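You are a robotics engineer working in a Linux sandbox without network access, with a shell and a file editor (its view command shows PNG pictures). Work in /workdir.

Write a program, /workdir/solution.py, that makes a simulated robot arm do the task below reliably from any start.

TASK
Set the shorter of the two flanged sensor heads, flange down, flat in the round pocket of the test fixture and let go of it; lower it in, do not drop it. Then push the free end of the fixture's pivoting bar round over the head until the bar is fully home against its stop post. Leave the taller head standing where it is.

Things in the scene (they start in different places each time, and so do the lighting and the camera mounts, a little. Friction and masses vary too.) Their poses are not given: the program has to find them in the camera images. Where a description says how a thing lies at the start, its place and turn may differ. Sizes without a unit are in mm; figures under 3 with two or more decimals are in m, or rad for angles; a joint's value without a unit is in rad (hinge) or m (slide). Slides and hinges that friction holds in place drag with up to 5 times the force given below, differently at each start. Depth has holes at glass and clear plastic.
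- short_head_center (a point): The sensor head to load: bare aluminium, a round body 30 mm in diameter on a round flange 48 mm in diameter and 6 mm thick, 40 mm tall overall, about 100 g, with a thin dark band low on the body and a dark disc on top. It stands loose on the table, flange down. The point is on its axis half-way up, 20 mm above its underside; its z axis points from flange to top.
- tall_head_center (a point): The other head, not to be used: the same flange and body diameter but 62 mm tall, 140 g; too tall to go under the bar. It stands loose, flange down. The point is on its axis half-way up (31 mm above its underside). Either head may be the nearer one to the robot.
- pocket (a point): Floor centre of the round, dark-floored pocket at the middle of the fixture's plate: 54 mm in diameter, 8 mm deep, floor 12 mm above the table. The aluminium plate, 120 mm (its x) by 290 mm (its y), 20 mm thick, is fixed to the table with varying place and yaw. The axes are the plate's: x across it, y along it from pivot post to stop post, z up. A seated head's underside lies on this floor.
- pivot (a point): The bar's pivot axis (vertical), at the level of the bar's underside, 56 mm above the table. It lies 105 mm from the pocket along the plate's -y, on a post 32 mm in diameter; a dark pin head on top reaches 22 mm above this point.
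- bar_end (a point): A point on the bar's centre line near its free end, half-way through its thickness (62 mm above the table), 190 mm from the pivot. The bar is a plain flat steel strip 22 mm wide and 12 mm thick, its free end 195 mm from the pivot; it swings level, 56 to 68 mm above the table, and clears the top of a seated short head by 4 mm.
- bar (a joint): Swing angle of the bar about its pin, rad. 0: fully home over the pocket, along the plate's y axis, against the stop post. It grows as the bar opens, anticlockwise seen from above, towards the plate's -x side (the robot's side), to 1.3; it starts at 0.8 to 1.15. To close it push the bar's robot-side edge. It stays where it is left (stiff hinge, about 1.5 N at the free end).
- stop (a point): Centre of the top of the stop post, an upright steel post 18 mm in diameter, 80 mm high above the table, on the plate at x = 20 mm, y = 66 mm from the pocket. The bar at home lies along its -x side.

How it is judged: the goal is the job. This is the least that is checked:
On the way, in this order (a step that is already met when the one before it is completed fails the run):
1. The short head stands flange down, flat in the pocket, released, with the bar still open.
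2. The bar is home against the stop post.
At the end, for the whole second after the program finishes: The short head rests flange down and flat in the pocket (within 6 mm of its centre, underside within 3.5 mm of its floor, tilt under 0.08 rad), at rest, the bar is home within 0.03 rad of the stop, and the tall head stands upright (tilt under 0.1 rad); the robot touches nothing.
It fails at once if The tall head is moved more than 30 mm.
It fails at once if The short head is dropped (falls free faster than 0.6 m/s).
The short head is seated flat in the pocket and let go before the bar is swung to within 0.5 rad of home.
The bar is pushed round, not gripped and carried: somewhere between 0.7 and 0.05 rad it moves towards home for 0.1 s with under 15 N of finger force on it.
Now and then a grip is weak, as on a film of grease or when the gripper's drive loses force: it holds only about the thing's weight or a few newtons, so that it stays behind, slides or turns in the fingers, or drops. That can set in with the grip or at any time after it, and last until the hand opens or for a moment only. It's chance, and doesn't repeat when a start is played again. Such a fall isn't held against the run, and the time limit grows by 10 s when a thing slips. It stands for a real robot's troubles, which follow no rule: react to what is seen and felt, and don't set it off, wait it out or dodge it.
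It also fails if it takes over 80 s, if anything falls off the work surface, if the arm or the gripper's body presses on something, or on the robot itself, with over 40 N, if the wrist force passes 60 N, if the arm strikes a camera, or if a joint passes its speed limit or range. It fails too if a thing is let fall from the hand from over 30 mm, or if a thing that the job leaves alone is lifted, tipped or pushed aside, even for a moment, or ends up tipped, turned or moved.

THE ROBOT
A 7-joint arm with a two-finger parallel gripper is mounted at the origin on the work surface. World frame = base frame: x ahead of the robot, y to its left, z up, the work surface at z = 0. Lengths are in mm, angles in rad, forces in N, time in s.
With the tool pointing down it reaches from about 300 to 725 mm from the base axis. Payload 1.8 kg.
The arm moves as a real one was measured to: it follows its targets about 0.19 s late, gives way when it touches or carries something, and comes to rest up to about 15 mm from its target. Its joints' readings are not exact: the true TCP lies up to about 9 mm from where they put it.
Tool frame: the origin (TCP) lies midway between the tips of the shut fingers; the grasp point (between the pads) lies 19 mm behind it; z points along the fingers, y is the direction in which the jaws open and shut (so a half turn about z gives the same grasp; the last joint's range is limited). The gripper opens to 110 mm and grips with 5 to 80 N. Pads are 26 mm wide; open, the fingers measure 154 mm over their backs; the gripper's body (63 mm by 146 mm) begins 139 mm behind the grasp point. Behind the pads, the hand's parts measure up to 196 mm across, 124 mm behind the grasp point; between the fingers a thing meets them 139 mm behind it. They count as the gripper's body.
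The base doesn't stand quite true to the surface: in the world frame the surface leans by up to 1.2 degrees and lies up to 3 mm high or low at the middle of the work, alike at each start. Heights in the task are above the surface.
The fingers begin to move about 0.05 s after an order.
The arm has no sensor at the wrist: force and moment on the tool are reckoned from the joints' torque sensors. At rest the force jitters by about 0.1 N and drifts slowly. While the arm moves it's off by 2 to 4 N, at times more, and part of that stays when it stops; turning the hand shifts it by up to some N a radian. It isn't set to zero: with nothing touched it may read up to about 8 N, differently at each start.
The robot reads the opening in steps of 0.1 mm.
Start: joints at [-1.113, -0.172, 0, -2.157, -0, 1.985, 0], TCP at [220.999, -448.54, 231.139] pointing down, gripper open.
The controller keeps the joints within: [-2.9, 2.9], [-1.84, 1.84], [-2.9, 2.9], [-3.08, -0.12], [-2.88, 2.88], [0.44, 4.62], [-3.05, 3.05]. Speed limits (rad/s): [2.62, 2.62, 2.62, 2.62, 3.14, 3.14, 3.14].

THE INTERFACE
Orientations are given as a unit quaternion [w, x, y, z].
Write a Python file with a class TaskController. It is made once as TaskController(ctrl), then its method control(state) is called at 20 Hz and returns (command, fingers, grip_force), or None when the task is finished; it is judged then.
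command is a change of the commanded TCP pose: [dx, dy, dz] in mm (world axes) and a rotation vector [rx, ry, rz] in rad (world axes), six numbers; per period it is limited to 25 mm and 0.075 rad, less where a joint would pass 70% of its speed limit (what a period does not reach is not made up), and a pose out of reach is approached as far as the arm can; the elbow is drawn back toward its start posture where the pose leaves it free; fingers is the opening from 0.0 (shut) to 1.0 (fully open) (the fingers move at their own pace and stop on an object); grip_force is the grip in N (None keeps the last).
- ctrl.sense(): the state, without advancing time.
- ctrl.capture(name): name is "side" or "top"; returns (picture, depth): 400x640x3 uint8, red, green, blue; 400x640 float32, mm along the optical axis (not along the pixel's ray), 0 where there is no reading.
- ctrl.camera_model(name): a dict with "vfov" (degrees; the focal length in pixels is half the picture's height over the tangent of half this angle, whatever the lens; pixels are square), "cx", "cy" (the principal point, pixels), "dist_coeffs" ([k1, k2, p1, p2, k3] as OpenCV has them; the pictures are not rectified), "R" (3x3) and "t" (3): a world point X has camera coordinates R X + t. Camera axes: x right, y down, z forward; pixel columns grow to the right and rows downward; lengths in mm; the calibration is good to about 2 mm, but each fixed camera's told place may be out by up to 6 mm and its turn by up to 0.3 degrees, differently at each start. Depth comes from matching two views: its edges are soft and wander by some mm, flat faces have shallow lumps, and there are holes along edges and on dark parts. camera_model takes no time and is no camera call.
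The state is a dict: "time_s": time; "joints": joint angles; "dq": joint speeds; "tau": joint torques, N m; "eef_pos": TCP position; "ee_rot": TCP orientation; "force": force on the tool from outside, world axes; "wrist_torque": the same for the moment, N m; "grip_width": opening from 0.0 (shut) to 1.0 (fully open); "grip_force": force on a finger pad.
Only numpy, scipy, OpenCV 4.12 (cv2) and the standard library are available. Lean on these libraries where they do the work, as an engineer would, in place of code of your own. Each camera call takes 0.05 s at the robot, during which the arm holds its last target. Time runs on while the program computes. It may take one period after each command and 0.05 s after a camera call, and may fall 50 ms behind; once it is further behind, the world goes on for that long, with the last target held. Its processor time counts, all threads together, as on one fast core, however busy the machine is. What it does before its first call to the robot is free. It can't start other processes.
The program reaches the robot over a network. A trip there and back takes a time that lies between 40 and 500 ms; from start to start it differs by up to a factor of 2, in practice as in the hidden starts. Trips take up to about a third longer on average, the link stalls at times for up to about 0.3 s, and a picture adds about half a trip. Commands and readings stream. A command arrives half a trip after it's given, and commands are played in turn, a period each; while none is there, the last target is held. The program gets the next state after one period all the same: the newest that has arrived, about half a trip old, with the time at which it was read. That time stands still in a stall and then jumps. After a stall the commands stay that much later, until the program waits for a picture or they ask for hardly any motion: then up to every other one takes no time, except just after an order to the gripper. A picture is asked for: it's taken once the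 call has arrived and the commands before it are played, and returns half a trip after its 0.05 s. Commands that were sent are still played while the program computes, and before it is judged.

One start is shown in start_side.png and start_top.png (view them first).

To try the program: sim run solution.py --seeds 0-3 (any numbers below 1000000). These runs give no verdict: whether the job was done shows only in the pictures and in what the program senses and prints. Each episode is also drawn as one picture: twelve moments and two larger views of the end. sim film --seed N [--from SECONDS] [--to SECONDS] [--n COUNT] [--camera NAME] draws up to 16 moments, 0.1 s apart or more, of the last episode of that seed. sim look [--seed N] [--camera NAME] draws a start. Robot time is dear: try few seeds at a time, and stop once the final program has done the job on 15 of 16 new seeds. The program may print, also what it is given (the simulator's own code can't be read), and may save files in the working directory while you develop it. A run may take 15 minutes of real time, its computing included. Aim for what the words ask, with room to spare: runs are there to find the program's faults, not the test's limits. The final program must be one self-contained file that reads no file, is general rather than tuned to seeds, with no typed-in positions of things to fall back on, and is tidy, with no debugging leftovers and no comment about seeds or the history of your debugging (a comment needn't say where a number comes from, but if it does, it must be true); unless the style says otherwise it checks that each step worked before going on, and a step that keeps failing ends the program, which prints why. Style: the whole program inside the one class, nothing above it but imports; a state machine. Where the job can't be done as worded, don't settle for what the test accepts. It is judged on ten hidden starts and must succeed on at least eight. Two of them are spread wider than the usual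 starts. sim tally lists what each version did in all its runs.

View /workdir/start_side.png

View /workdir/start_top.png

```bash
cd /workdir; ls -la; sim --help; sim run --help; sim look --help; sim film --help; nproc; python3 -c "import cv2,scipy,numpy;print(cv2.__version__,scipy.__version__,numpy.__version__)"; python3 -c "import matplotlib"
```

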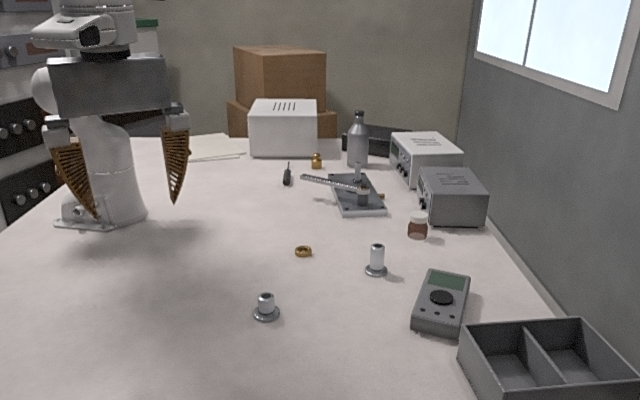

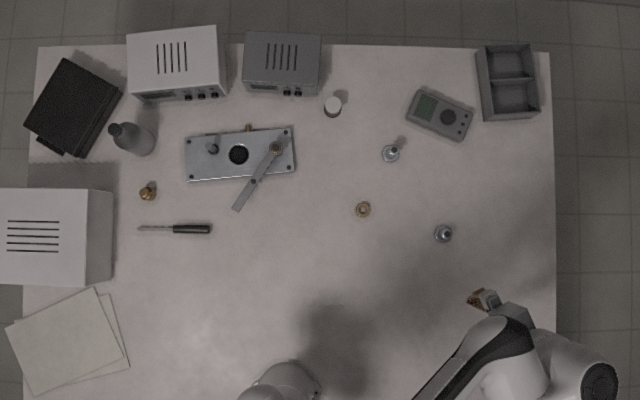

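```text
total 644
drwxr-xr-x  3 agent agent   4096 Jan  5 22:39 .
drwxr-xr-x 23 root  root    4096 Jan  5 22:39 ..
drwxr-xr-x  2 agent agent   4096 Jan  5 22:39 pics
-rw-r--r--  1 agent agent 338265 Jan  1  1970 start_side.png
-rw-r--r--  1 agent agent 304486 Jan  1  1970 start_top.png
usage: sim [-h] {run,look,film,tally} ...

positional arguments:
  {run,look,film,tally}

options:
  -h, --help            show this help message and exit
usage: sim run [-h] [--seeds SEEDS] [--film] program

positional arguments:
  program

options:
  -h, --help     show this help message and exit
  --seeds SEEDS
  --film
usage: sim look [-h] [--seed SEED] [--camera CAMERA]

options:
  -h, --help       show this help message and exit
  --seed SEED
  --camera CAMERA
usage: sim film [-h] [--seed SEED] [--from START] [--to STOP] [--n N]
                [--camera CAMERA]

options:
  -h, --help       show this help message and exit
  --seed SEED
  --from START
  --to STOP
  --n N
  --camera CAMERA
4
4.12.0 1.16.1 2.3.5
Traceback (most recent call last):
  File "<string>", line 1, in <module>
    import matplotlib
ModuleNotFoundError: No module named 'matplotlib'
```

```bash
cd /workdir; mkdir -p data; cat > grab.py <<'E'
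import numpy as np, pickle, time, os
class TaskController:
    def __init__(s, ctrl):
        s.c=ctrl
    def control(s, st):
        d={'st':st}
        print(st)
        for n in ('top','side'):
            d[n+'_m']=s.c.camera_model(n)
            d[n]=[]
            for i in range(4):
                d[n].append(s.c.capture(n)); print(n, s.c.sense()['time_s'])
            print(d[n+'_m'])
        pickle.dump(d,open('data/g_%d.pkl'%(time.time()*1000),'wb'))
        return None
E
time sim run grab.py --seeds 0-5; ls -la data pics
```

```text
seed 0: ran (3.34 s)
  peaks (forces smoothed over 0.04 s; joint_speed as a share of its limit): {'wrist_N': 0.04, 'joint_speed': 0.0}
  printed:
    {'time_s': 0.0, 'joints': array([-1.11300388e+00, -1.72430638e-01,  1.67852891e-04, -2.15574533e+00,
           -2.61743992e-07,  1.98526224e+00,  1.92350193e-05]), 'dq': array([-0.00256865, -0.00061512, -0.00202352,  0.00029252,  0.00126139,
            0.00391493,  0.00019822]), 'tau': array([ -1.73297602, -29.06319546,  -1.89042659,  27.2185545 ,
             0.3263959 ,   3.28948071,   0.10112902]), 'eef_pos': array([ 221.3211367 , -449.01792517,  231.9681158 ]), 'ee_rot': array([ 5.26619137e-04,  8.49146270e-01, -5.28156855e-01,  8.19218048e-04]), 'force': array([ 2.10255577,  2.43826406, -3.98184525]), 'wrist_torque': array([ 0.36462445, -0.1592518 ,  0.09378211]), 'grip_force': 0.0, 'grip_width': 0.9995294117647058}
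    top 0.1917
    top 0.4333
    top 0.7
    top 0.95
    {'vfov': 47.892241468302636, 'cx': 319.4220154954426, 'cy': 196.38646485089438, 'dist_coeffs': array([-0.10487598,  0.        ,  0.        ,  0.        ,  0.        ]), 'R': array([[-0.00737748, -0.99995553,  0.00587477],
           [-0.99538078,  0.0067811 , -0.09576601],
           [ 0.09572192, -0.00655415, -0.99538654]]), 't': array([ -79.40230081,  537.42979032, 1172.47535567])}
    side 1.2083
    side 1.4917
    side 1.7333
    side 1.9667
    {'vfov': 45.900088612911496, 'cx': 323.3373610685344, 'cy': 203.01060028863, 'dist_coeffs': array([0.00919655, 0.        , 0.        , 0.        , 0.        ]), 'R': array([[ 0.99922341, -0.0356801 ,  0.0167182 ],
           [ 0.00186027, -0.38109997, -0.92453197],
           [ 0.0393587 ,  0.92384509, -0.38073764]]), 't': array([-537.74277097,   45.63058637, 1227.03662024])}
seed 1: ran (3.52 s)
  peaks (forces smoothed over 0.04 s; joint_speed as a share of its limit): {'wrist_N': 0.04, 'joint_speed': 0.0}
  printed:
    {'time_s': 0.0, 'joints': array([-1.11299147e+00, -1.72419271e-01,  1.50555756e-04, -2.15575767e+00,
            3.24196104e-06,  1.98529505e+00, -5.28048562e-06]), 'dq': array([-0.002197  ,  0.00032874,  0.0028254 ,  0.0024912 ,  0.00158042,
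            0.00198577,  0.00092635]), 'tau': array([  0.70585943, -27.94378726,   0.56927731,  24.78316434,
             0.85190045,   2.31355419,  -0.05149284]), 'eef_pos': array([ 221.32242753, -449.02287103,  231.95948876]), 'ee_rot': array([ 5.26409765e-04,  8.49151143e-01, -5.28149012e-01,  8.24703109e-04]), 'force': array([-0.07972894, -3.46727708, -1.05760677]), 'wrist_torque': array([-0.00384987,  0.01005493, -0.05401021]), 'grip_force': 0.0, 'grip_width': 0.9995294117647058}
    top 0.2083
    top 0.4583
    top 0.7417
    top 1.0083
    {'vfov': 47.892241468302636, 'cx': 319.4220154954426, 'cy': 196.38646485089438, 'dist_coeffs': array([-0.10487598,  0.        ,  0.        ,  0.        ,  0.        ]), 'R': array([[-0.02044713, -0.99978859,  0.00216715],
           [-0.99433106,  0.02010919, -0.1044096 ],
           [ 0.10434394, -0.00428974, -0.99453202]]), 't': array([ -59.44369862,  532.11829068, 1191.36245224])}
    side 1.2833
    side 1.5917
    side 1.8667
    side 2.1333
    {'vfov': 45.900088612911496, 'cx': 323.3373610685344, 'cy': 203.01060028863, 'dist_coeffs': array([0.00919655, 0.        , 0.        , 0.        , 0.        ]), 'R': array([[ 0.99865771, -0.04862137, -0.01785314],
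           [-0.03559763, -0.39391048, -0.91845922],
           [ 0.03762421,  0.91786191, -0.39511255]]), 't': array([-532.34273356,   66.19424097, 1221.15575977])}
seed 2: ran (2.93 s)
  peaks (forces smoothed over 0.04 s; joint_speed as a share of its limit): {'wrist_N': 0.04, 'joint_speed': 0.0}
  printed:
    {'time_s': 0.0, 'joints': array([-1.11297478e+00, -1.72418846e-01,  1.58532887e-04, -2.15574648e+00,
           -1.02522437e-05,  1.98530500e+00,  2.98539514e-06]), 'dq': array([ 0.00155719,  0.00134278,  0.00160442, -0.00156033,  0.00126667,
            0.00068896,  0.00014073]), 'tau': array([-1.52755262e-02, -2.88707256e+01, -1.26617350e-01,  2.65375885e+01,
            5.07968653e-01,  2.82874842e+00,  1.96353808e-02]), 'eef_pos': array([ 221.33352147, -449.02653746,  231.96545735]), 'ee_rot': array([ 5.37693924e-04,  8.49156868e-01, -5.28139788e-01,  8.29882449e-04]), 'force': array([-0.1715327 , -0.38165638, -3.72124404]), 'wrist_torque': array([ 0.11856577, -0.27155008,  0.02058555]), 'grip_force': 0.0, 'grip_width': 0.9995294117647058}
    top 0.15
    top 0.35
    top 0.55
    top 0.7583
    {'vfov': 47.892241468302636, 'cx': 319.4220154954426, 'cy': 196.38646485089438, 'dist_coeffs': array([-0.10487598,  0.        ,  0.        ,  0.        ,  0.        ]), 'R': array([[ 0.01193617, -0.99947636,  0.0300753 ],
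           [-0.99491378, -0.01487951, -0.09962515],
           [ 0.10002049, -0.02873319, -0.99457041]]), 't': array([ -90.96232661,  536.23467914, 1197.77895623])}
    side 0.9667
    side 1.1583
    side 1.3667
    side 1.575
    {'vfov': 45.900088612911496, 'cx': 323.3373610685344, 'cy': 203.01060028863, 'dist_coeffs': array([0.00919655, 0.        , 0.        , 0.        , 0.        ]), 'R': array([[ 0.99860329, -0.04908457,  0.01954948],
           [-0.00269189, -0.41680082, -0.90899386],
           [ 0.05276581,  0.90767163, -0.4163508 ]]), 't': array([-549.9725    ,   40.88824491, 1220.20721239])}
seed 3: ran (3.1 s)
  peaks (forces smoothed over 0.04 s; joint_speed as a share of its limit): {'wrist_N': 0.04, 'joint_speed': 0.0}
  printed:
    {'time_s': 0.0, 'joints': array([-1.11298681e+00, -1.72421078e-01,  1.46144809e-04, -2.15574789e+00,
            1.99351305e-05,  1.98528851e+00,  6.89642504e-06]), 'dq': array([ 2.30545149e-04,  1.84437599e-03, -4.20225038e-04, -9.68579989e-04,
            3.53562170e-05, -1.48979619e-03, -1.90706465e-04]), 'tau': array([ -1.05185166, -26.10941664,  -1.23393536,  24.00835909,
             0.58633532,   2.34391861,   0.0723291 ]), 'eef_pos': array([ 221.32780149, -449.02253962,  231.964445  ]), 'ee_rot': array([ 5.20927305e-04,  8.49146238e-01, -5.28156893e-01,  8.31087734e-04]), 'force': array([1.49832145, 0.75231998, 1.62113933]), 'wrist_torque': array([-0.01653039, -0.11744868,  0.06200695]), 'grip_force': 0.0, 'grip_width': 0.9995294117647058}
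    top 0.1583
    top 0.4
    top 0.6083
    top 0.8417
    {'vfov': 47.892241468302636, 'cx': 319.4220154954426, 'cy': 196.38646485089438, 'dist_coeffs': array([-0.10487598,  0.        ,  0.        ,  0.        ,  0.        ]), 'R': array([[ 0.02344065, -0.99971464, -0.00460112],
           [-0.9972313 , -0.02305704, -0.07069728],
           [ 0.07057101,  0.00624558, -0.99748721]]), 't': array([ -68.82382161,  514.31492328, 1213.29306294])}
    side 1.0583
    side 1.2833
    side 1.5333
    side 1.75
    {'vfov': 45.900088612911496, 'cx': 323.3373610685344, 'cy': 203.01060028863, 'dist_coeffs': array([0.00919655, 0.        , 0.        , 0.        , 0.        ]), 'R': array([[ 9.98937526e-01, -4.26376319e-02,  1.74886006e-02],
           [-2.34804039e-04, -3.84190474e-01, -9.23253825e-01],
           [ 4.60843105e-02,  9.22268785e-01, -3.83792293e-01]]), 't': array([-524.45646489,   52.06116622, 1202.65580702])}
seed 4: ran (3.53 s)
  peaks (forces smoothed over 0.04 s; joint_speed as a share of its limit): {'wrist_N': 0.04, 'joint_speed': 0.0}
  printed:
    {'time_s': 0.0, 'joints': array([-1.11298855e+00, -1.72418749e-01,  1.55030481e-04, -2.15573795e+00,
            5.82922873e-06,  1.98528767e+00, -2.00188629e-05]), 'dq': array([-0.00076195, -0.00069117, -0.00108546,  0.00089193,  0.00101011,
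           -0.00045251, -0.0001973 ]), 'tau': array([  1.95470655, -27.45464753,   1.74941939,  25.62487124,
             1.72569568,   2.86980633,   0.18704379]), 'eef_pos': array([ 221.32886783, -449.02615237,  231.9679134 ]), 'ee_rot': array([ 5.28854729e-04,  8.49156692e-01, -5.28140080e-01,  8.30143368e-04]), 'force': array([-4.58900509, -1.07366876, -0.99157233]), 'wrist_torque': array([-0.18498112,  0.64471527,  0.19891247]), 'grip_force': 0.0, 'grip_width': 0.9995294117647058}
    top 0.1833
    top 0.475
    top 0.7417
    top 1.025
    {'vfov': 47.892241468302636, 'cx': 319.4220154954426, 'cy': 196.38646485089438, 'dist_coeffs': array([-0.10487598,  0.        ,  0.        ,  0.        ,  0.        ]), 'R': array([[ 0.01340158, -0.99982605, -0.01297147],
           [-0.99386803, -0.01189551, -0.10993103],
           [ 0.1097576 ,  0.01436518, -0.99385457]]), 't': array([ -66.66684452,  539.20272488, 1190.57813928])}
    side 1.3333
    side 1.6083
    side 1.8833
    side 2.15
    {'vfov': 45.900088612911496, 'cx': 323.3373610685344, 'cy': 203.01060028863, 'dist_coeffs': array([0.00919655, 0.        , 0.        , 0.        , 0.        ]), 'R': array([[ 0.99996754,  0.00178261,  0.00785746],
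           [ 0.00792336, -0.3945383 , -0.91884534],
           [ 0.00146213,  0.91887777, -0.39453962]]), 't': array([-505.47184219,   46.57300433, 1271.27896044])}
seed 5: ran (2.84 s)
  peaks (forces smoothed over 0.04 s; joint_speed as a share of its limit): {'wrist_N': 0.04, 'joint_speed': 0.0}
  printed:
    {'time_s': 0.0, 'joints': array([-1.11298587e+00, -1.72431900e-01,  1.51805424e-04, -2.15576681e+00,
            8.18538268e-06,  1.98527208e+00, -2.37754656e-05]), 'dq': array([-0.00127371, -0.00181543,  0.00085419,  0.00025291,  0.00115563,
           -0.00314885, -0.00167084]), 'tau': array([  0.72877331, -26.90885337,   0.49208324,  23.97564072,
             1.195473  ,   1.57616354,  -0.23948609]), 'eef_pos': array([ 221.32203829, -449.01122861,  231.95944877]), 'ee_rot': array([ 5.19442624e-04,  8.49157314e-01, -5.28139108e-01,  8.17571583e-04]), 'force': array([-0.10881475, -2.62528224, -0.75441404]), 'wrist_torque': array([-0.93284504,  0.11177079, -0.24494773]), 'grip_force': 0.0, 'grip_width': 0.9995294117647058}
    top 0.15
    top 0.3333
    top 0.5333
    top 0.725
    {'vfov': 47.892241468302636, 'cx': 319.4220154954426, 'cy': 196.38646485089438, 'dist_coeffs': array([-0.10487598,  0.        ,  0.        ,  0.        ,  0.        ]), 'R': array([[-0.01626474, -0.99964864,  0.02092989],
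           [-0.99580163,  0.01430916, -0.09041222],
           [ 0.09008097, -0.02231255, -0.99568447]]), 't': array([ -72.79127906,  525.68355407, 1186.40436718])}
    side 0.9167
    side 1.125
    side 1.3
    side 1.5
    {'vfov': 45.900088612911496, 'cx': 323.3373610685344, 'cy': 203.01060028863, 'dist_coeffs': array([0.00919655, 0.        , 0.        , 0.        , 0.        ]), 'R': array([[ 0.99847981, -0.05283837, -0.01568998],
           [-0.03451521, -0.37744145, -0.92539   ],
           [ 0.04297405,  0.92452478, -0.37869139]]), 't': array([-520.53484294,   89.82884003, 1221.81648747])}
6 run
data:
total 84032
drwxr-xr-x 2 agent agent     4096 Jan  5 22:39 .
drwxr-xr-x 4 agent agent     4096 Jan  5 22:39 ..
-rw-r--r-- 1 agent agent 14338182 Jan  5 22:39 g_1799188762623.pkl
-rw-r--r-- 1 agent agent 14338182 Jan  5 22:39 g_1799188762803.pkl
-rw-r--r-- 1 agent agent 14338182 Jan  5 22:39 g_1799188762832.pkl
-rw-r--r-- 1 agent agent 14338182 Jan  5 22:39 g_1799188762854.pkl
-rw-r--r-- 1 agent agent 14338182 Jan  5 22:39 g_1799188766930.pkl
-rw-r--r-- 1 agent agent 14338182 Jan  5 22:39 g_1799188767115.pkl

pics:
total 8
drwxr-xr-x 2 agent agent 4096 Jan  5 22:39 .
drwxr-xr-x 4 agent agent 4096 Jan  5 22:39 ..

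real	0m9.363s
user	0m0.017s
sys	0m0.009s
```

```bash
cd /workdir; cat > v.py <<'E'
import pickle,glob,cv2,numpy as np
fs=sorted(glob.glob('data/g_*.pkl'))
D=[pickle.load(open(f,'rb')) for f in fs]
for n in ('top','side'):
    im=[d[n][0][0][:,:,::-1] for d in D]
    cv2.imwrite(n+'_all.png',np.vstack([np.hstack(im[i:i+2]) for i in (0,2,4)]))
for d in D:
    for n in ('top','side'):
        m=d[n+'_m']; print(n,-m['R'].T@m['t'], end=' ')
        z=np.array([x[1] for x in d[n]]); ok=(z>0).all(0); print(np.median(z.std(0)[ok]), np.array([x[0] for x in d[n]]).std(0).mean())
E
python3 v.py; ls pics; sim tally
```

View /workdir/top_all.png

View /workdir/side_all.png

```text
top [ 414.79058124  -48.51977874 1247.43368912] 2.276206 1.3008011271596416
side [  484.92919009 -1117.50037583   555.95308355] 2.6731799 1.7290034584920098
top [ 428.88089474  -64.52331423 1246.28830347] 2.2566848 1.249802756027527
side [  468.48790421 -1111.53208773   518.80771035] 2.5483088 1.5561480926104985
top [ 403.57483665  -65.02096152 1240.53518571] 2.2746437 1.3396882473286011
side [  488.0395189  -1120.66099065   533.78668508] 2.3965006 1.499060087922894
top [ 422.12990427  -75.35855714 1219.00016257] 2.175731 1.2557837623970372
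side [  488.94571624 -1135.38865572   518.3560481 ] 2.7462769 1.6456379466998545
top [ 415.42015574  -53.8160909  1230.33613877] 2.2299457 1.3514496418555537
side [  470.3375874  -1123.19869974   537.6509156 ] 2.6821327 1.5365418913102058
top [ 406.11479124  -77.34402138 1241.67186934] 2.2950296 1.2496802846413086
side [  503.22765102 -1148.87408037   548.3350271 ] 2.7854729 1.5018174497757482
version 1, grab.py: 6 runs, on seeds 0-5; peak wrist force 0 N, highest fall 0 mm, largest shift of a thing to be left alone 0 mm
The program as it stands hasn't run.
```

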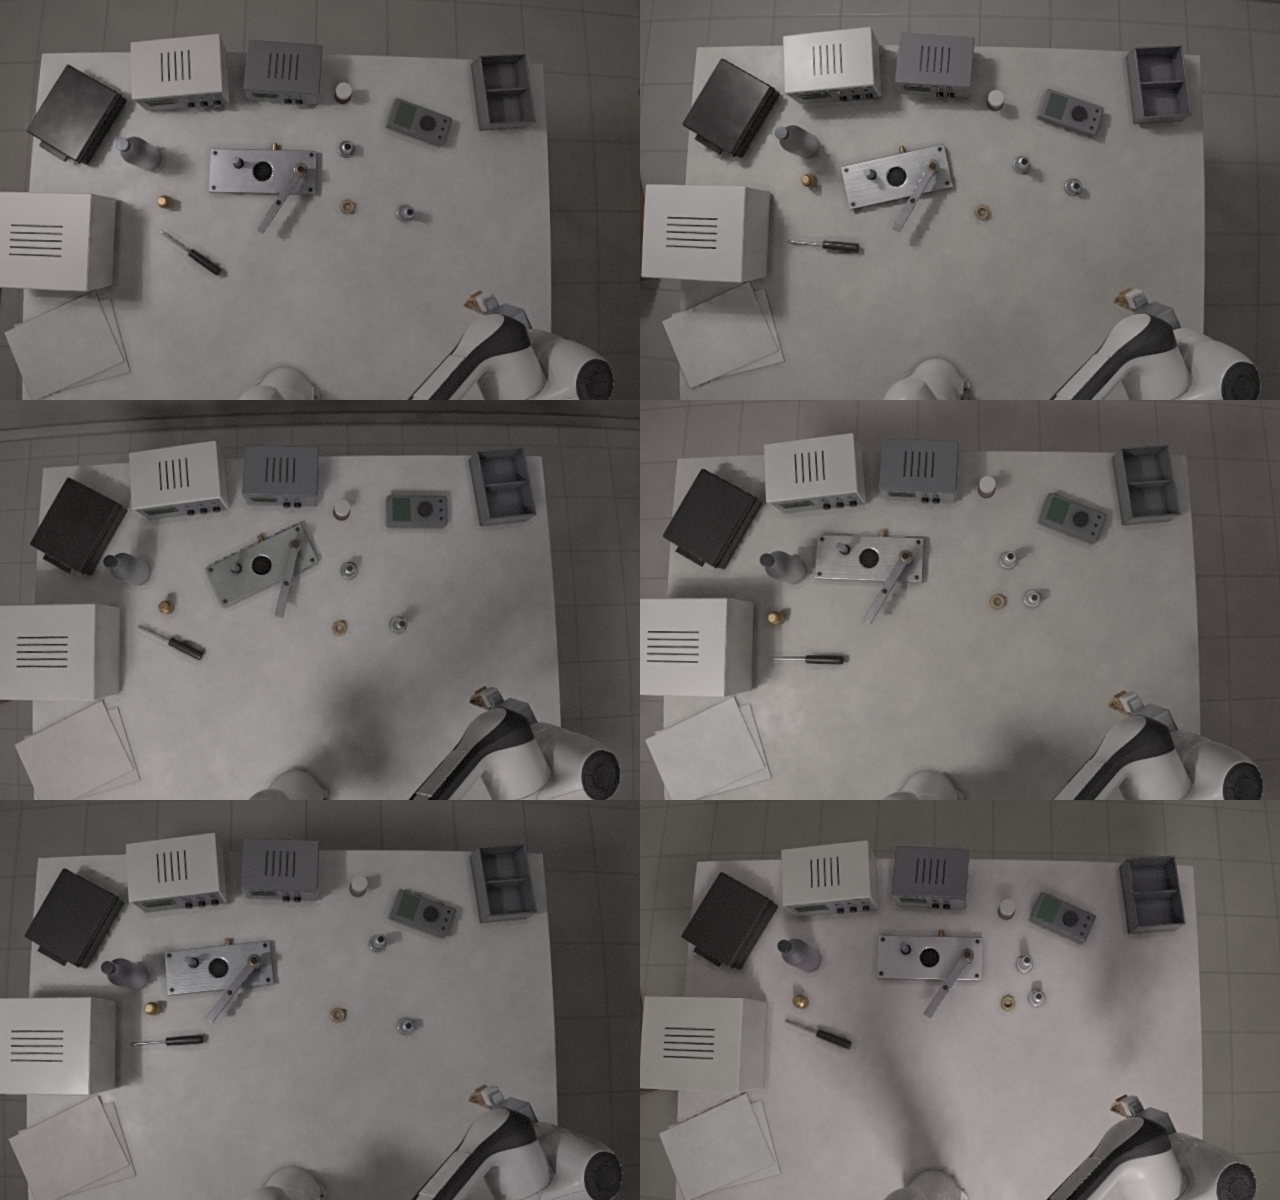

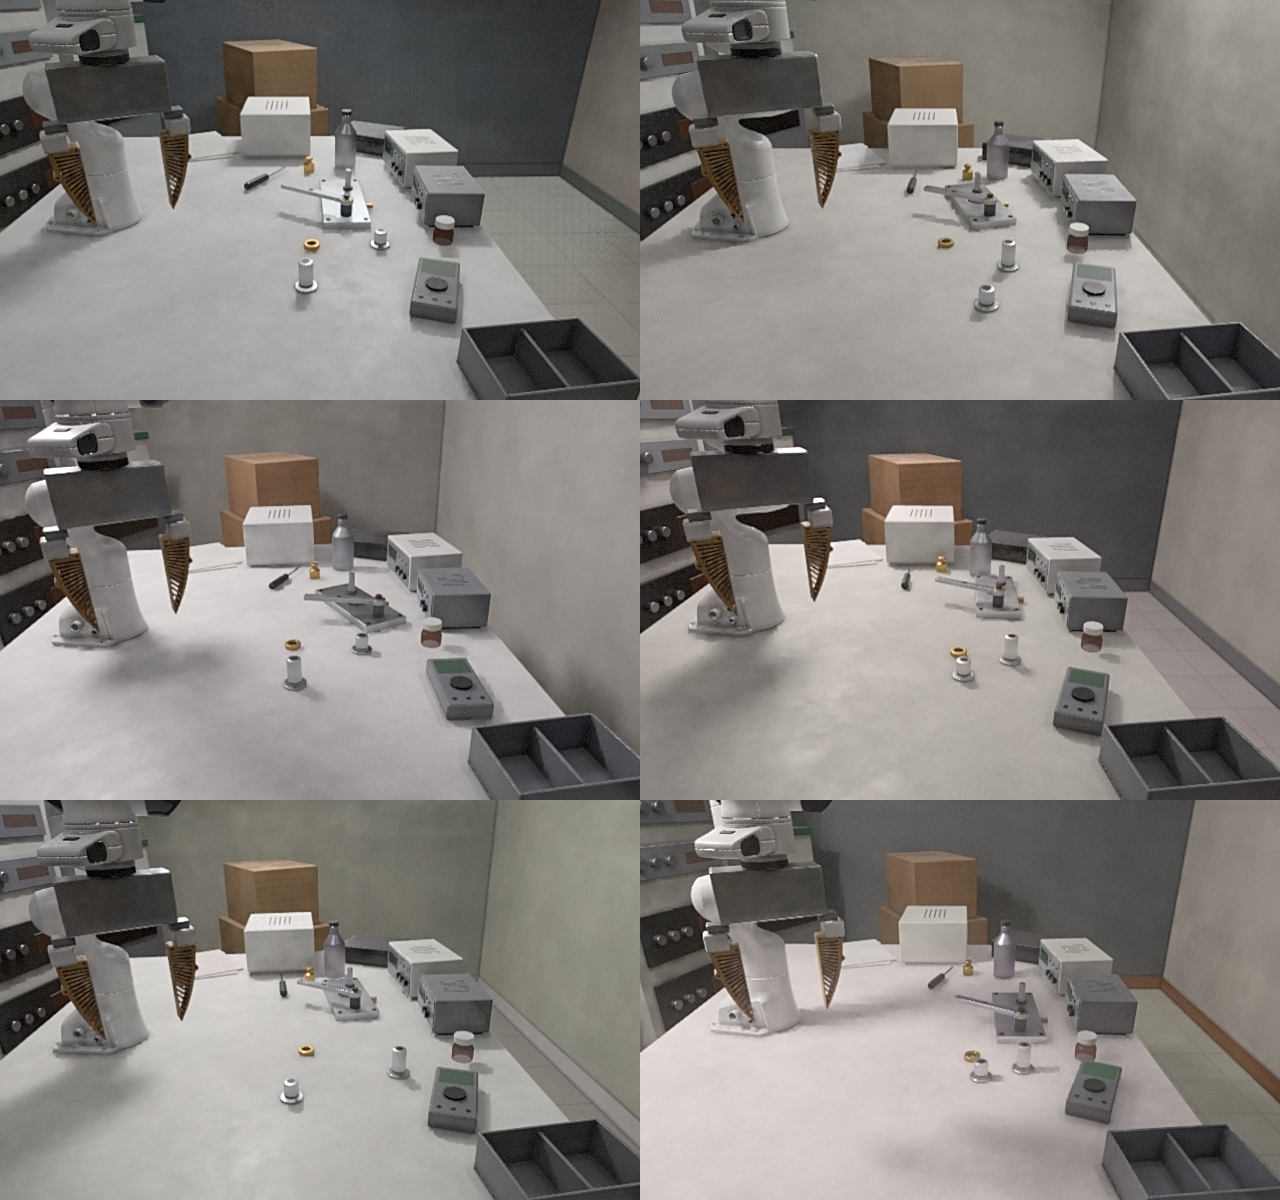

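```bash
cd /workdir; cat > lib.py <<'E'
import pickle,glob,cv2,numpy as np
def load(): return [pickle.load(open(f,'rb')) for f in sorted(glob.glob('data/g_*.pkl'))]
def K(m):
    f=200/np.tan(np.radians(m['vfov'])/2); return np.array([[f,0,m['cx']],[0,f,m['cy']],[0,0,1]])
def rays(m):
    u,v=np.meshgrid(np.arange(640.),np.arange(400.))
    p=cv2.undistortPoints(np.stack([u,v],-1).reshape(-1,1,2),K(m),m['dist_coeffs']).reshape(400,640,2)
    return np.dstack([p,np.ones((400,640))])
def cloud(m,z): return (rays(m)*z[...,None]-m['t'])@m['R']
def proj(m,X):
    X=np.asarray(X,float)
    return cv2.projectPoints(X.reshape(-1,1,3),cv2.Rodrigues(m['R'])[0],m['t'],K(m),m['dist_coeffs'])[0].reshape(X.shape[:-1]+(2,))
def avg(fr):
    z=np.array([x[1] for x in fr]); n=(z>0).sum(0)
    return np.mean([x[0] for x in fr],0), np.where(n>0,z.sum(0)/np.maximum(n,1),np.nan)
def plane(P):
    Q=P[(P[...,0]>250)&(P[...,0]<750)&(abs(P[...,1])<450)&(abs(P[...,2])<30)]
    k=np.ones(len(Q),bool);A=np.c_[Q[:,:2],np.ones(len(Q))]
    for t in (12,6,4,4):
        c=np.linalg.lstsq(A[k],Q[k,2],rcond=None)[0]; r=Q[:,2]-A@c; k=abs(r)<t
    return c,r[k].std()
E
cat > v.py <<'E'
from lib import *
D=load(); rows=[];rows2=[]
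for d in D:
  for n,R,sl in (('top',rows,np.s_[110:250,150:460]),('side',rows2,np.s_[160:320,250:450])):
    im,z=avg(d[n]);P=cloud(d[n+'_m'],z);c,s=plane(P);print(n,np.degrees(c[:2]),c@[500,0,1],s)
    h=P[...,2]-P[...,:2]@c[:2]-c[2]
    hv=cv2.applyColorMap(np.clip(np.nan_to_num(h+10)*2.7,0,255).astype(np.uint8),cv2.COLORMAP_TURBO);hv[np.isnan(h)]=0
    R.append(cv2.resize(np.hstack([im[sl][...,::-1].astype(np.uint8),hv[sl]]),None,fx=3,fy=3,interpolation=cv2.INTER_NEAREST))
cv2.imwrite('a.png',np.vstack(rows[:3]));cv2.imwrite('b.png',np.vstack(rows2[:3]))
E
python3 v.py
```

View /workdir/a.png

View /workdir/b.png

```text
top [ 0.54551364 -0.19050923] 5.304573094739162 1.5214725799392828
side [ 0.58503774 -0.14274776] 2.3474205877687093 1.2846840239093853
top [ 0.44946763 -0.41670687] 0.41814517701467446 1.548430235084217
side [ 0.52092589 -0.56790777] -7.131156868677952 1.3159657527136541
top [0.26123294 0.02417429] 1.8912809257171093 1.5418901677349262
side [ 0.29091469 -0.3307808 ] -3.2668676937540706 1.3030679004021313
top [ 0.42929401 -0.14079127] 3.263671552477963 1.4961719187595592
side [ 0.25936903 -0.11126028] 1.1135639666428592 1.2904462848454596
top [ 0.37476616 -0.15534985] -4.852097861004127 1.5377868156619194
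side [ 0.50750948 -0.10509524] 4.312702458502771 1.2361126248731806
top [ 0.42781812 -0.1149409 ] 0.5507152600481033 1.541589437587122
side [ 0.24894744 -0.16696622] 2.6621243416606606 1.2885376381288642
```

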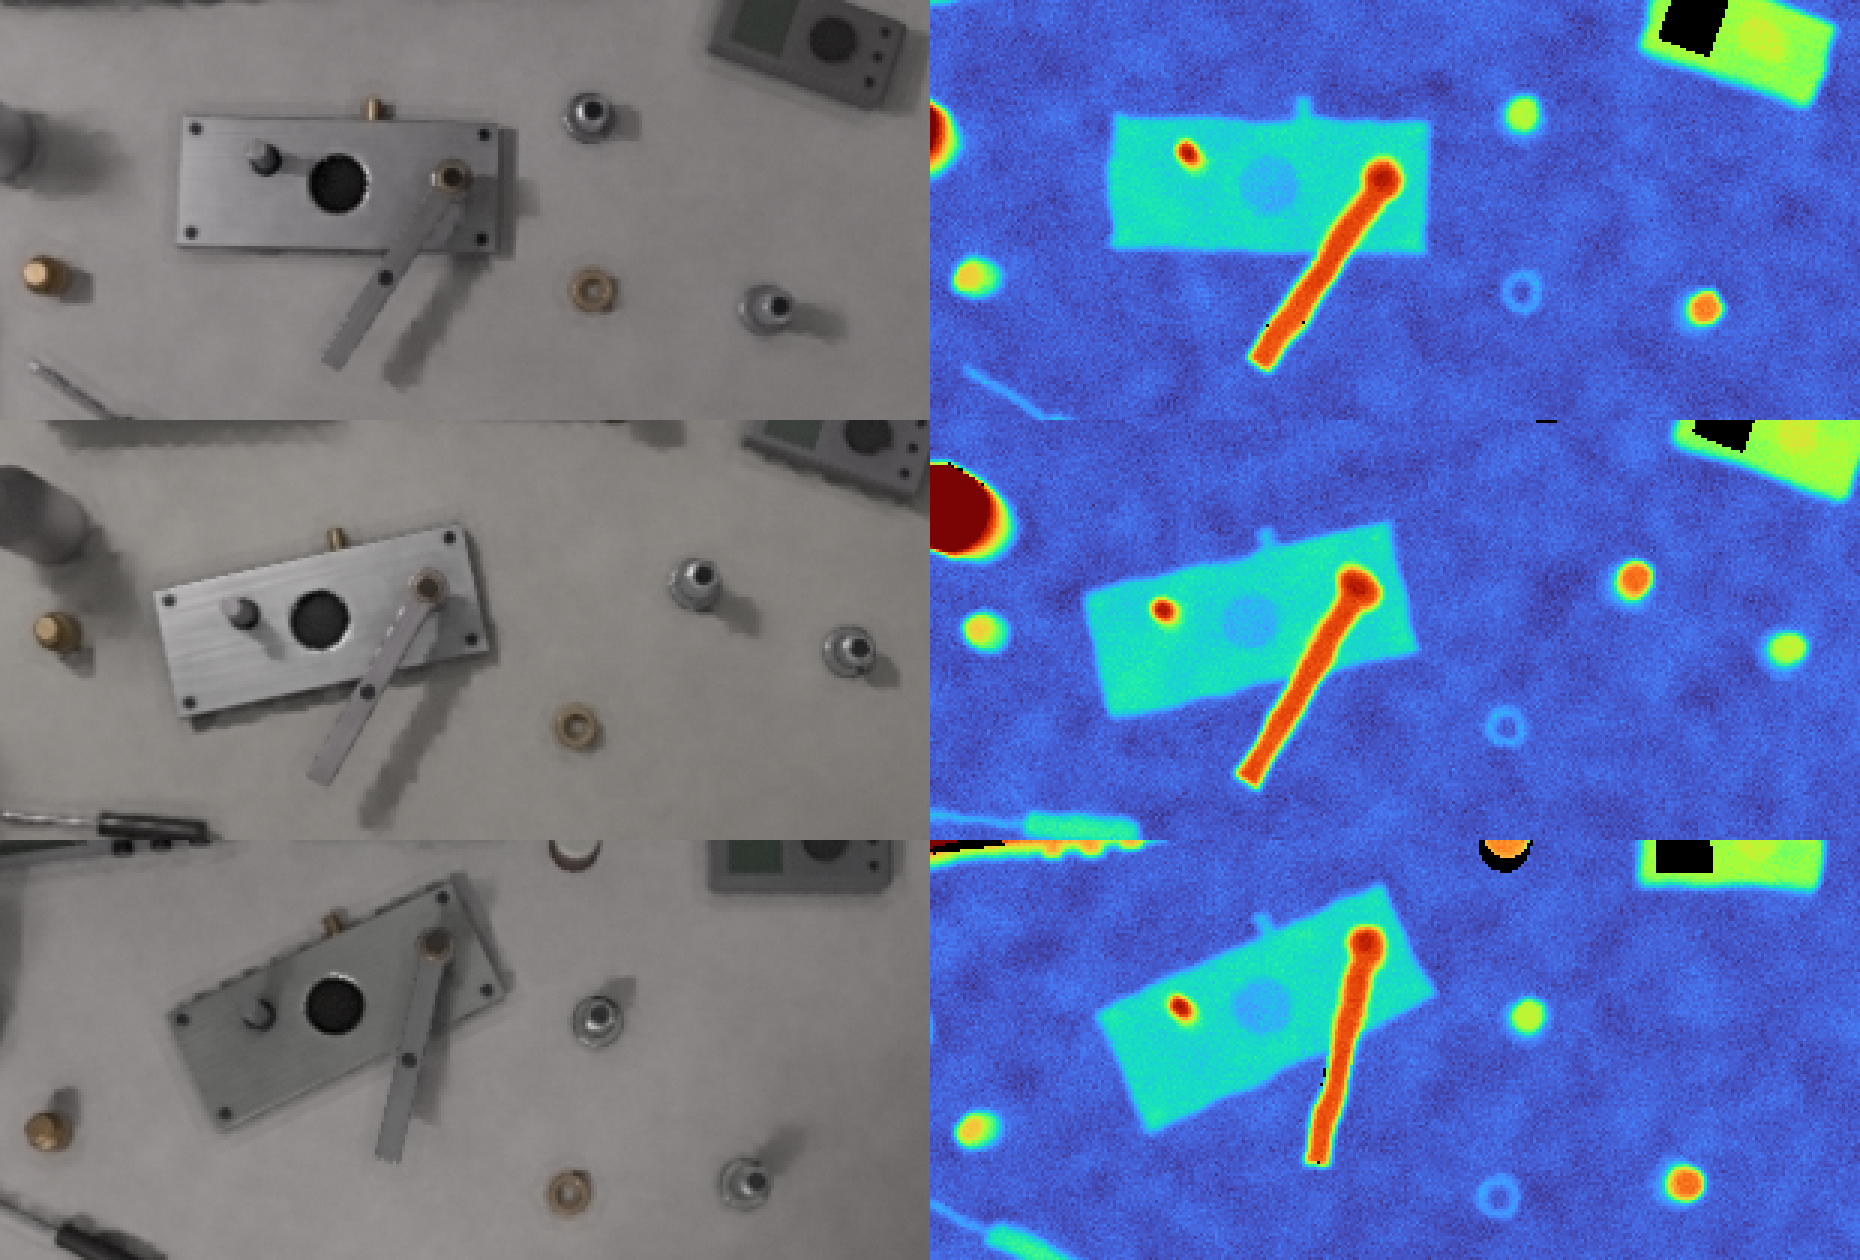

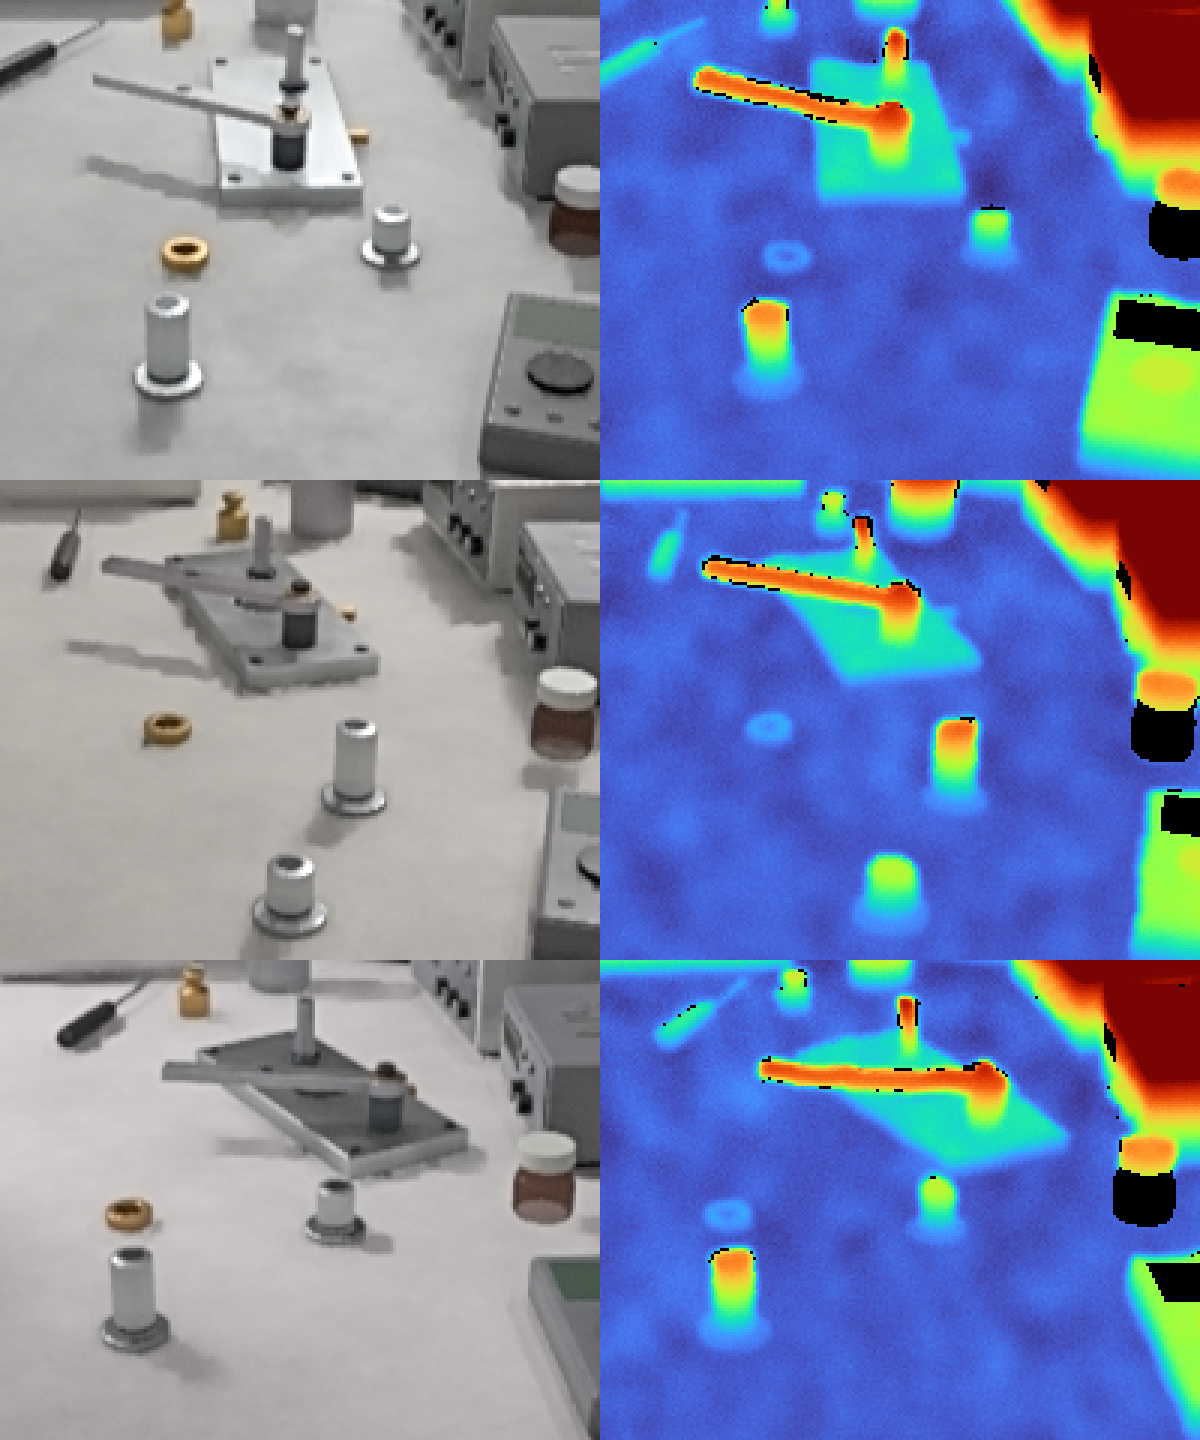

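```bash
cd /workdir; cat > p.py <<'E'
from lib import *
from scipy import ndimage as ndi, optimize as opt
def onplane(m,c,uv,h):
    r=np.r_[cv2.undistortPoints(np.array(uv,float).reshape(1,1,2),K(m),m['dist_coeffs']).ravel(),1]@m['R']; o=-m['R'].T@m['t']
    n=np.r_[-c[:2],1]; return o+r*(c[2]+h-n@o)/(n@r)
def patch(m,c,im,xy,h,half,step=1.):
    g=np.arange(-half,half+step/2,step); X,Y=np.meshgrid(xy[0]+g,xy[1]+g,indexing='ij')
    uv=proj(m,np.dstack([X,Y,c[0]*X+c[1]*Y+c[2]+h])).astype(np.float32)
    return cv2.remap(im.astype(np.float32),uv[...,0],uv[...,1],cv2.INTER_CUBIC)
def scene(m,fr):
    im,z=avg(fr);P=cloud(m,z);c,s=plane(P)
    h=np.nan_to_num(P[...,2]-P[...,:2]@c[:2]-c[2]); hs=cv2.medianBlur(h.astype(np.float32),3)
    lab,n=ndi.label(hs>13); out=[]
    for i in range(1,n+1):
        k=(lab==i)&np.isfinite(z)
        if k.sum()<30: continue
        top=np.percentile(hs[k],90); kk=k&(hs>top*.6)
        r=cv2.minAreaRect(P[k][:,:2].astype(np.float32))
        out.append(dict(n=k.sum(),top=top,rect=r,xy=P[kk][:,:2].mean(0),rgb=im[kk].mean(0)))
    return im,P,c,hs,out
if __name__=='__main__':
  rows=[]
  for d in load():
    m=d['top_m'];im,P,c,hs,out=scene(m,d['top']);print();row=[]
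    for o in out:
        if 250<np.hypot(*o['xy'])<800 and o['n']<7000: print(o['n'],round(o['top'],1),np.round(o['rect'][0]),np.round(o['rect'][1]),round(o['rect'][2],1),o['xy'].round(1),o['rgb'].round())
        if o['n']<260 and 30<o['top']<70 and o['rgb'][0]<1.2*o['rgb'][2] and o['xy'][0]<700 and o['xy'][0]>300: row.append(patch(m,c,im,o['xy'],40 if o['top']<50 else 62,35,.35))
        if 4000<o['n']<7000 and o['top']<80 and abs(o['xy'][1])<200: row.append(patch(m,c,im,P[(im.mean(2)<45)&(hs>6)&(hs<16)&(np.hypot(*(P[...,:2]-o['xy']).transpose(2,0,1))<140)][:,:2].mean(0),20,35,.35))
    rows.append(np.hstack((row*3)[:3]))
  cv2.imwrite('a.png',np.vstack([np.hstack(rows[i:i+2]) for i in (0,2,4)])[...,::-1]*1.3)
E
python3 p.py
```

View /workdir/a.png

```text

1103 172.5 [656. 427.] [142.  86.] 56.0 [635.8 386.8] [79. 77. 79.]
142 39.3 [ 674. -159.] [35. 34.] 0.7 [ 670.2 -157.1] [83. 81. 83.]
4958 64.3 [559.  67.] [245. 295.] 6.5 [540.7  22.3] [91. 87. 88.]
182 49.0 [516. 339.] [42. 38.] 63.0 [514.8 334.4] [125. 103.  79.]
145 59.9 [ 498. -326.] [34. 36.] 10.4 [ 495.2 -319.6] [78. 77. 79.]
321 25.4 [357. 227.] [102.  26.] 59.0 [357.5 225.7] [39. 37. 37.]

224 59.9 [ 787. -152.] [47. 54.] 78.3 [ 780.2 -149. ] [143. 141. 137.]
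1082 173.2 [666. 409.] [140.  84.] 62.5 [646.2 370.8] [73. 70. 71.]
4790 64.4 [528. 106.] [220. 294.] 19.1 [527.   65.5] [109. 105. 106.]
172 62.6 [ 612. -232.] [35. 41.] 46.1 [ 606.5 -227.6] [86. 85. 85.]
161 48.1 [552. 368.] [34. 45.] 1.8 [549.8 360.7] [114.  96.  73.]
150 40.9 [ 552. -374.] [33. 40.] 1.2 [ 550.2 -370.2] [88. 87. 87.]
314 24.9 [373. 270.] [105.  26.] 88.8 [372.5 267.5] [53. 51. 50.]

225 59.9 [ 777. -136.] [51. 54.] 46.0 [ 768.  -134.9] [129. 128. 123.]
4723 62.6 [582.  71.] [229. 288.] 23.5 [589.2  22.6] [90. 89. 88.]
1117 181.5 [626. 475.] [152.  84.] 77.2 [606.1 428.6] [64. 63. 64.]
135 40.7 [ 607. -153.] [33. 34.] 48.2 [ 604.4 -151.6] [88. 88. 88.]
158 49.2 [514. 354.] [33. 41.] 40.7 [511.6 349. ] [101.  82.  62.]
172 62.6 [ 451. -291.] [40. 37.] 67.1 [ 450.1 -284.9] [85. 85. 84.]
300 25.5 [398. 298.] [97. 28.] 60.4 [396.7 293. ] [46. 44. 44.]

4857 64.9 [596. 162.] [256. 291.] 0.3 [577.4 108.4] [100.  97.  97.]
1162 180.9 [626. 405.] [141.  85.] 78.5 [608.2 363.2] [71. 69. 69.]
151 60.7 [ 642. -218.] [33. 39.] 44.4 [ 635.5 -213.5] [105. 102. 102.]
134 41.8 [ 533. -283.] [33. 34.] 43.4 [ 530.5 -278.7] [106. 103. 103.]
166 47.2 [483. 416.] [47. 30.] 89.2 [482.1 409.8] [132. 113.  85.]
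330 24.4 [373. 280.] [ 24. 105.] 0.2 [372.1 275.9] [55. 53. 52.]

187 63.3 [ 679. -250.] [35. 47.] 43.3 [ 671.2 -244.9] [81. 80. 81.]
4867 63.4 [572. 189.] [220. 296.] 8.6 [561.4 151.2] [91. 87. 90.]
1139 179.0 [599. 460.] [137.  82.] 72.2 [584.2 418.7] [60. 57. 60.]
153 47.1 [500. 380.] [39. 33.] 89.1 [498.3 375.1] [139. 119.  92.]
137 40.1 [ 444. -319.] [33. 33.] 88.6 [ 443.1 -316.5] [83. 83. 84.]
299 25.3 [414. 289.] [ 24. 103.] 2.6 [413.6 284.8] [49. 47. 47.]

4755 64.6 [603.  25.] [241. 291.] 1.9 [587.9 -26. ] [88. 83. 85.]
1035 179.0 [660. 399.] [137.  82.] 69.4 [637.4 360.2] [68. 65. 67.]
163 62.7 [ 641. -242.] [33. 41.] 45.1 [ 634.9 -237.4] [108. 104. 105.]
141 40.6 [ 543. -274.] [33. 35.] 45.3 [ 541.5 -272.4] [115. 110. 112.]
158 47.0 [523. 387.] [34. 42.] 1.7 [520.2 382.7] [112.  94.  72.]
267 24.5 [421. 286.] [106.  21.] 71.2 [420.3 283. ] [35. 33. 33.]
[ WARN:0@1.393] global loadsave.cpp:1063 imwrite_ Unsupported depth image for selected encoder is fallbacked to CV_8U.
```

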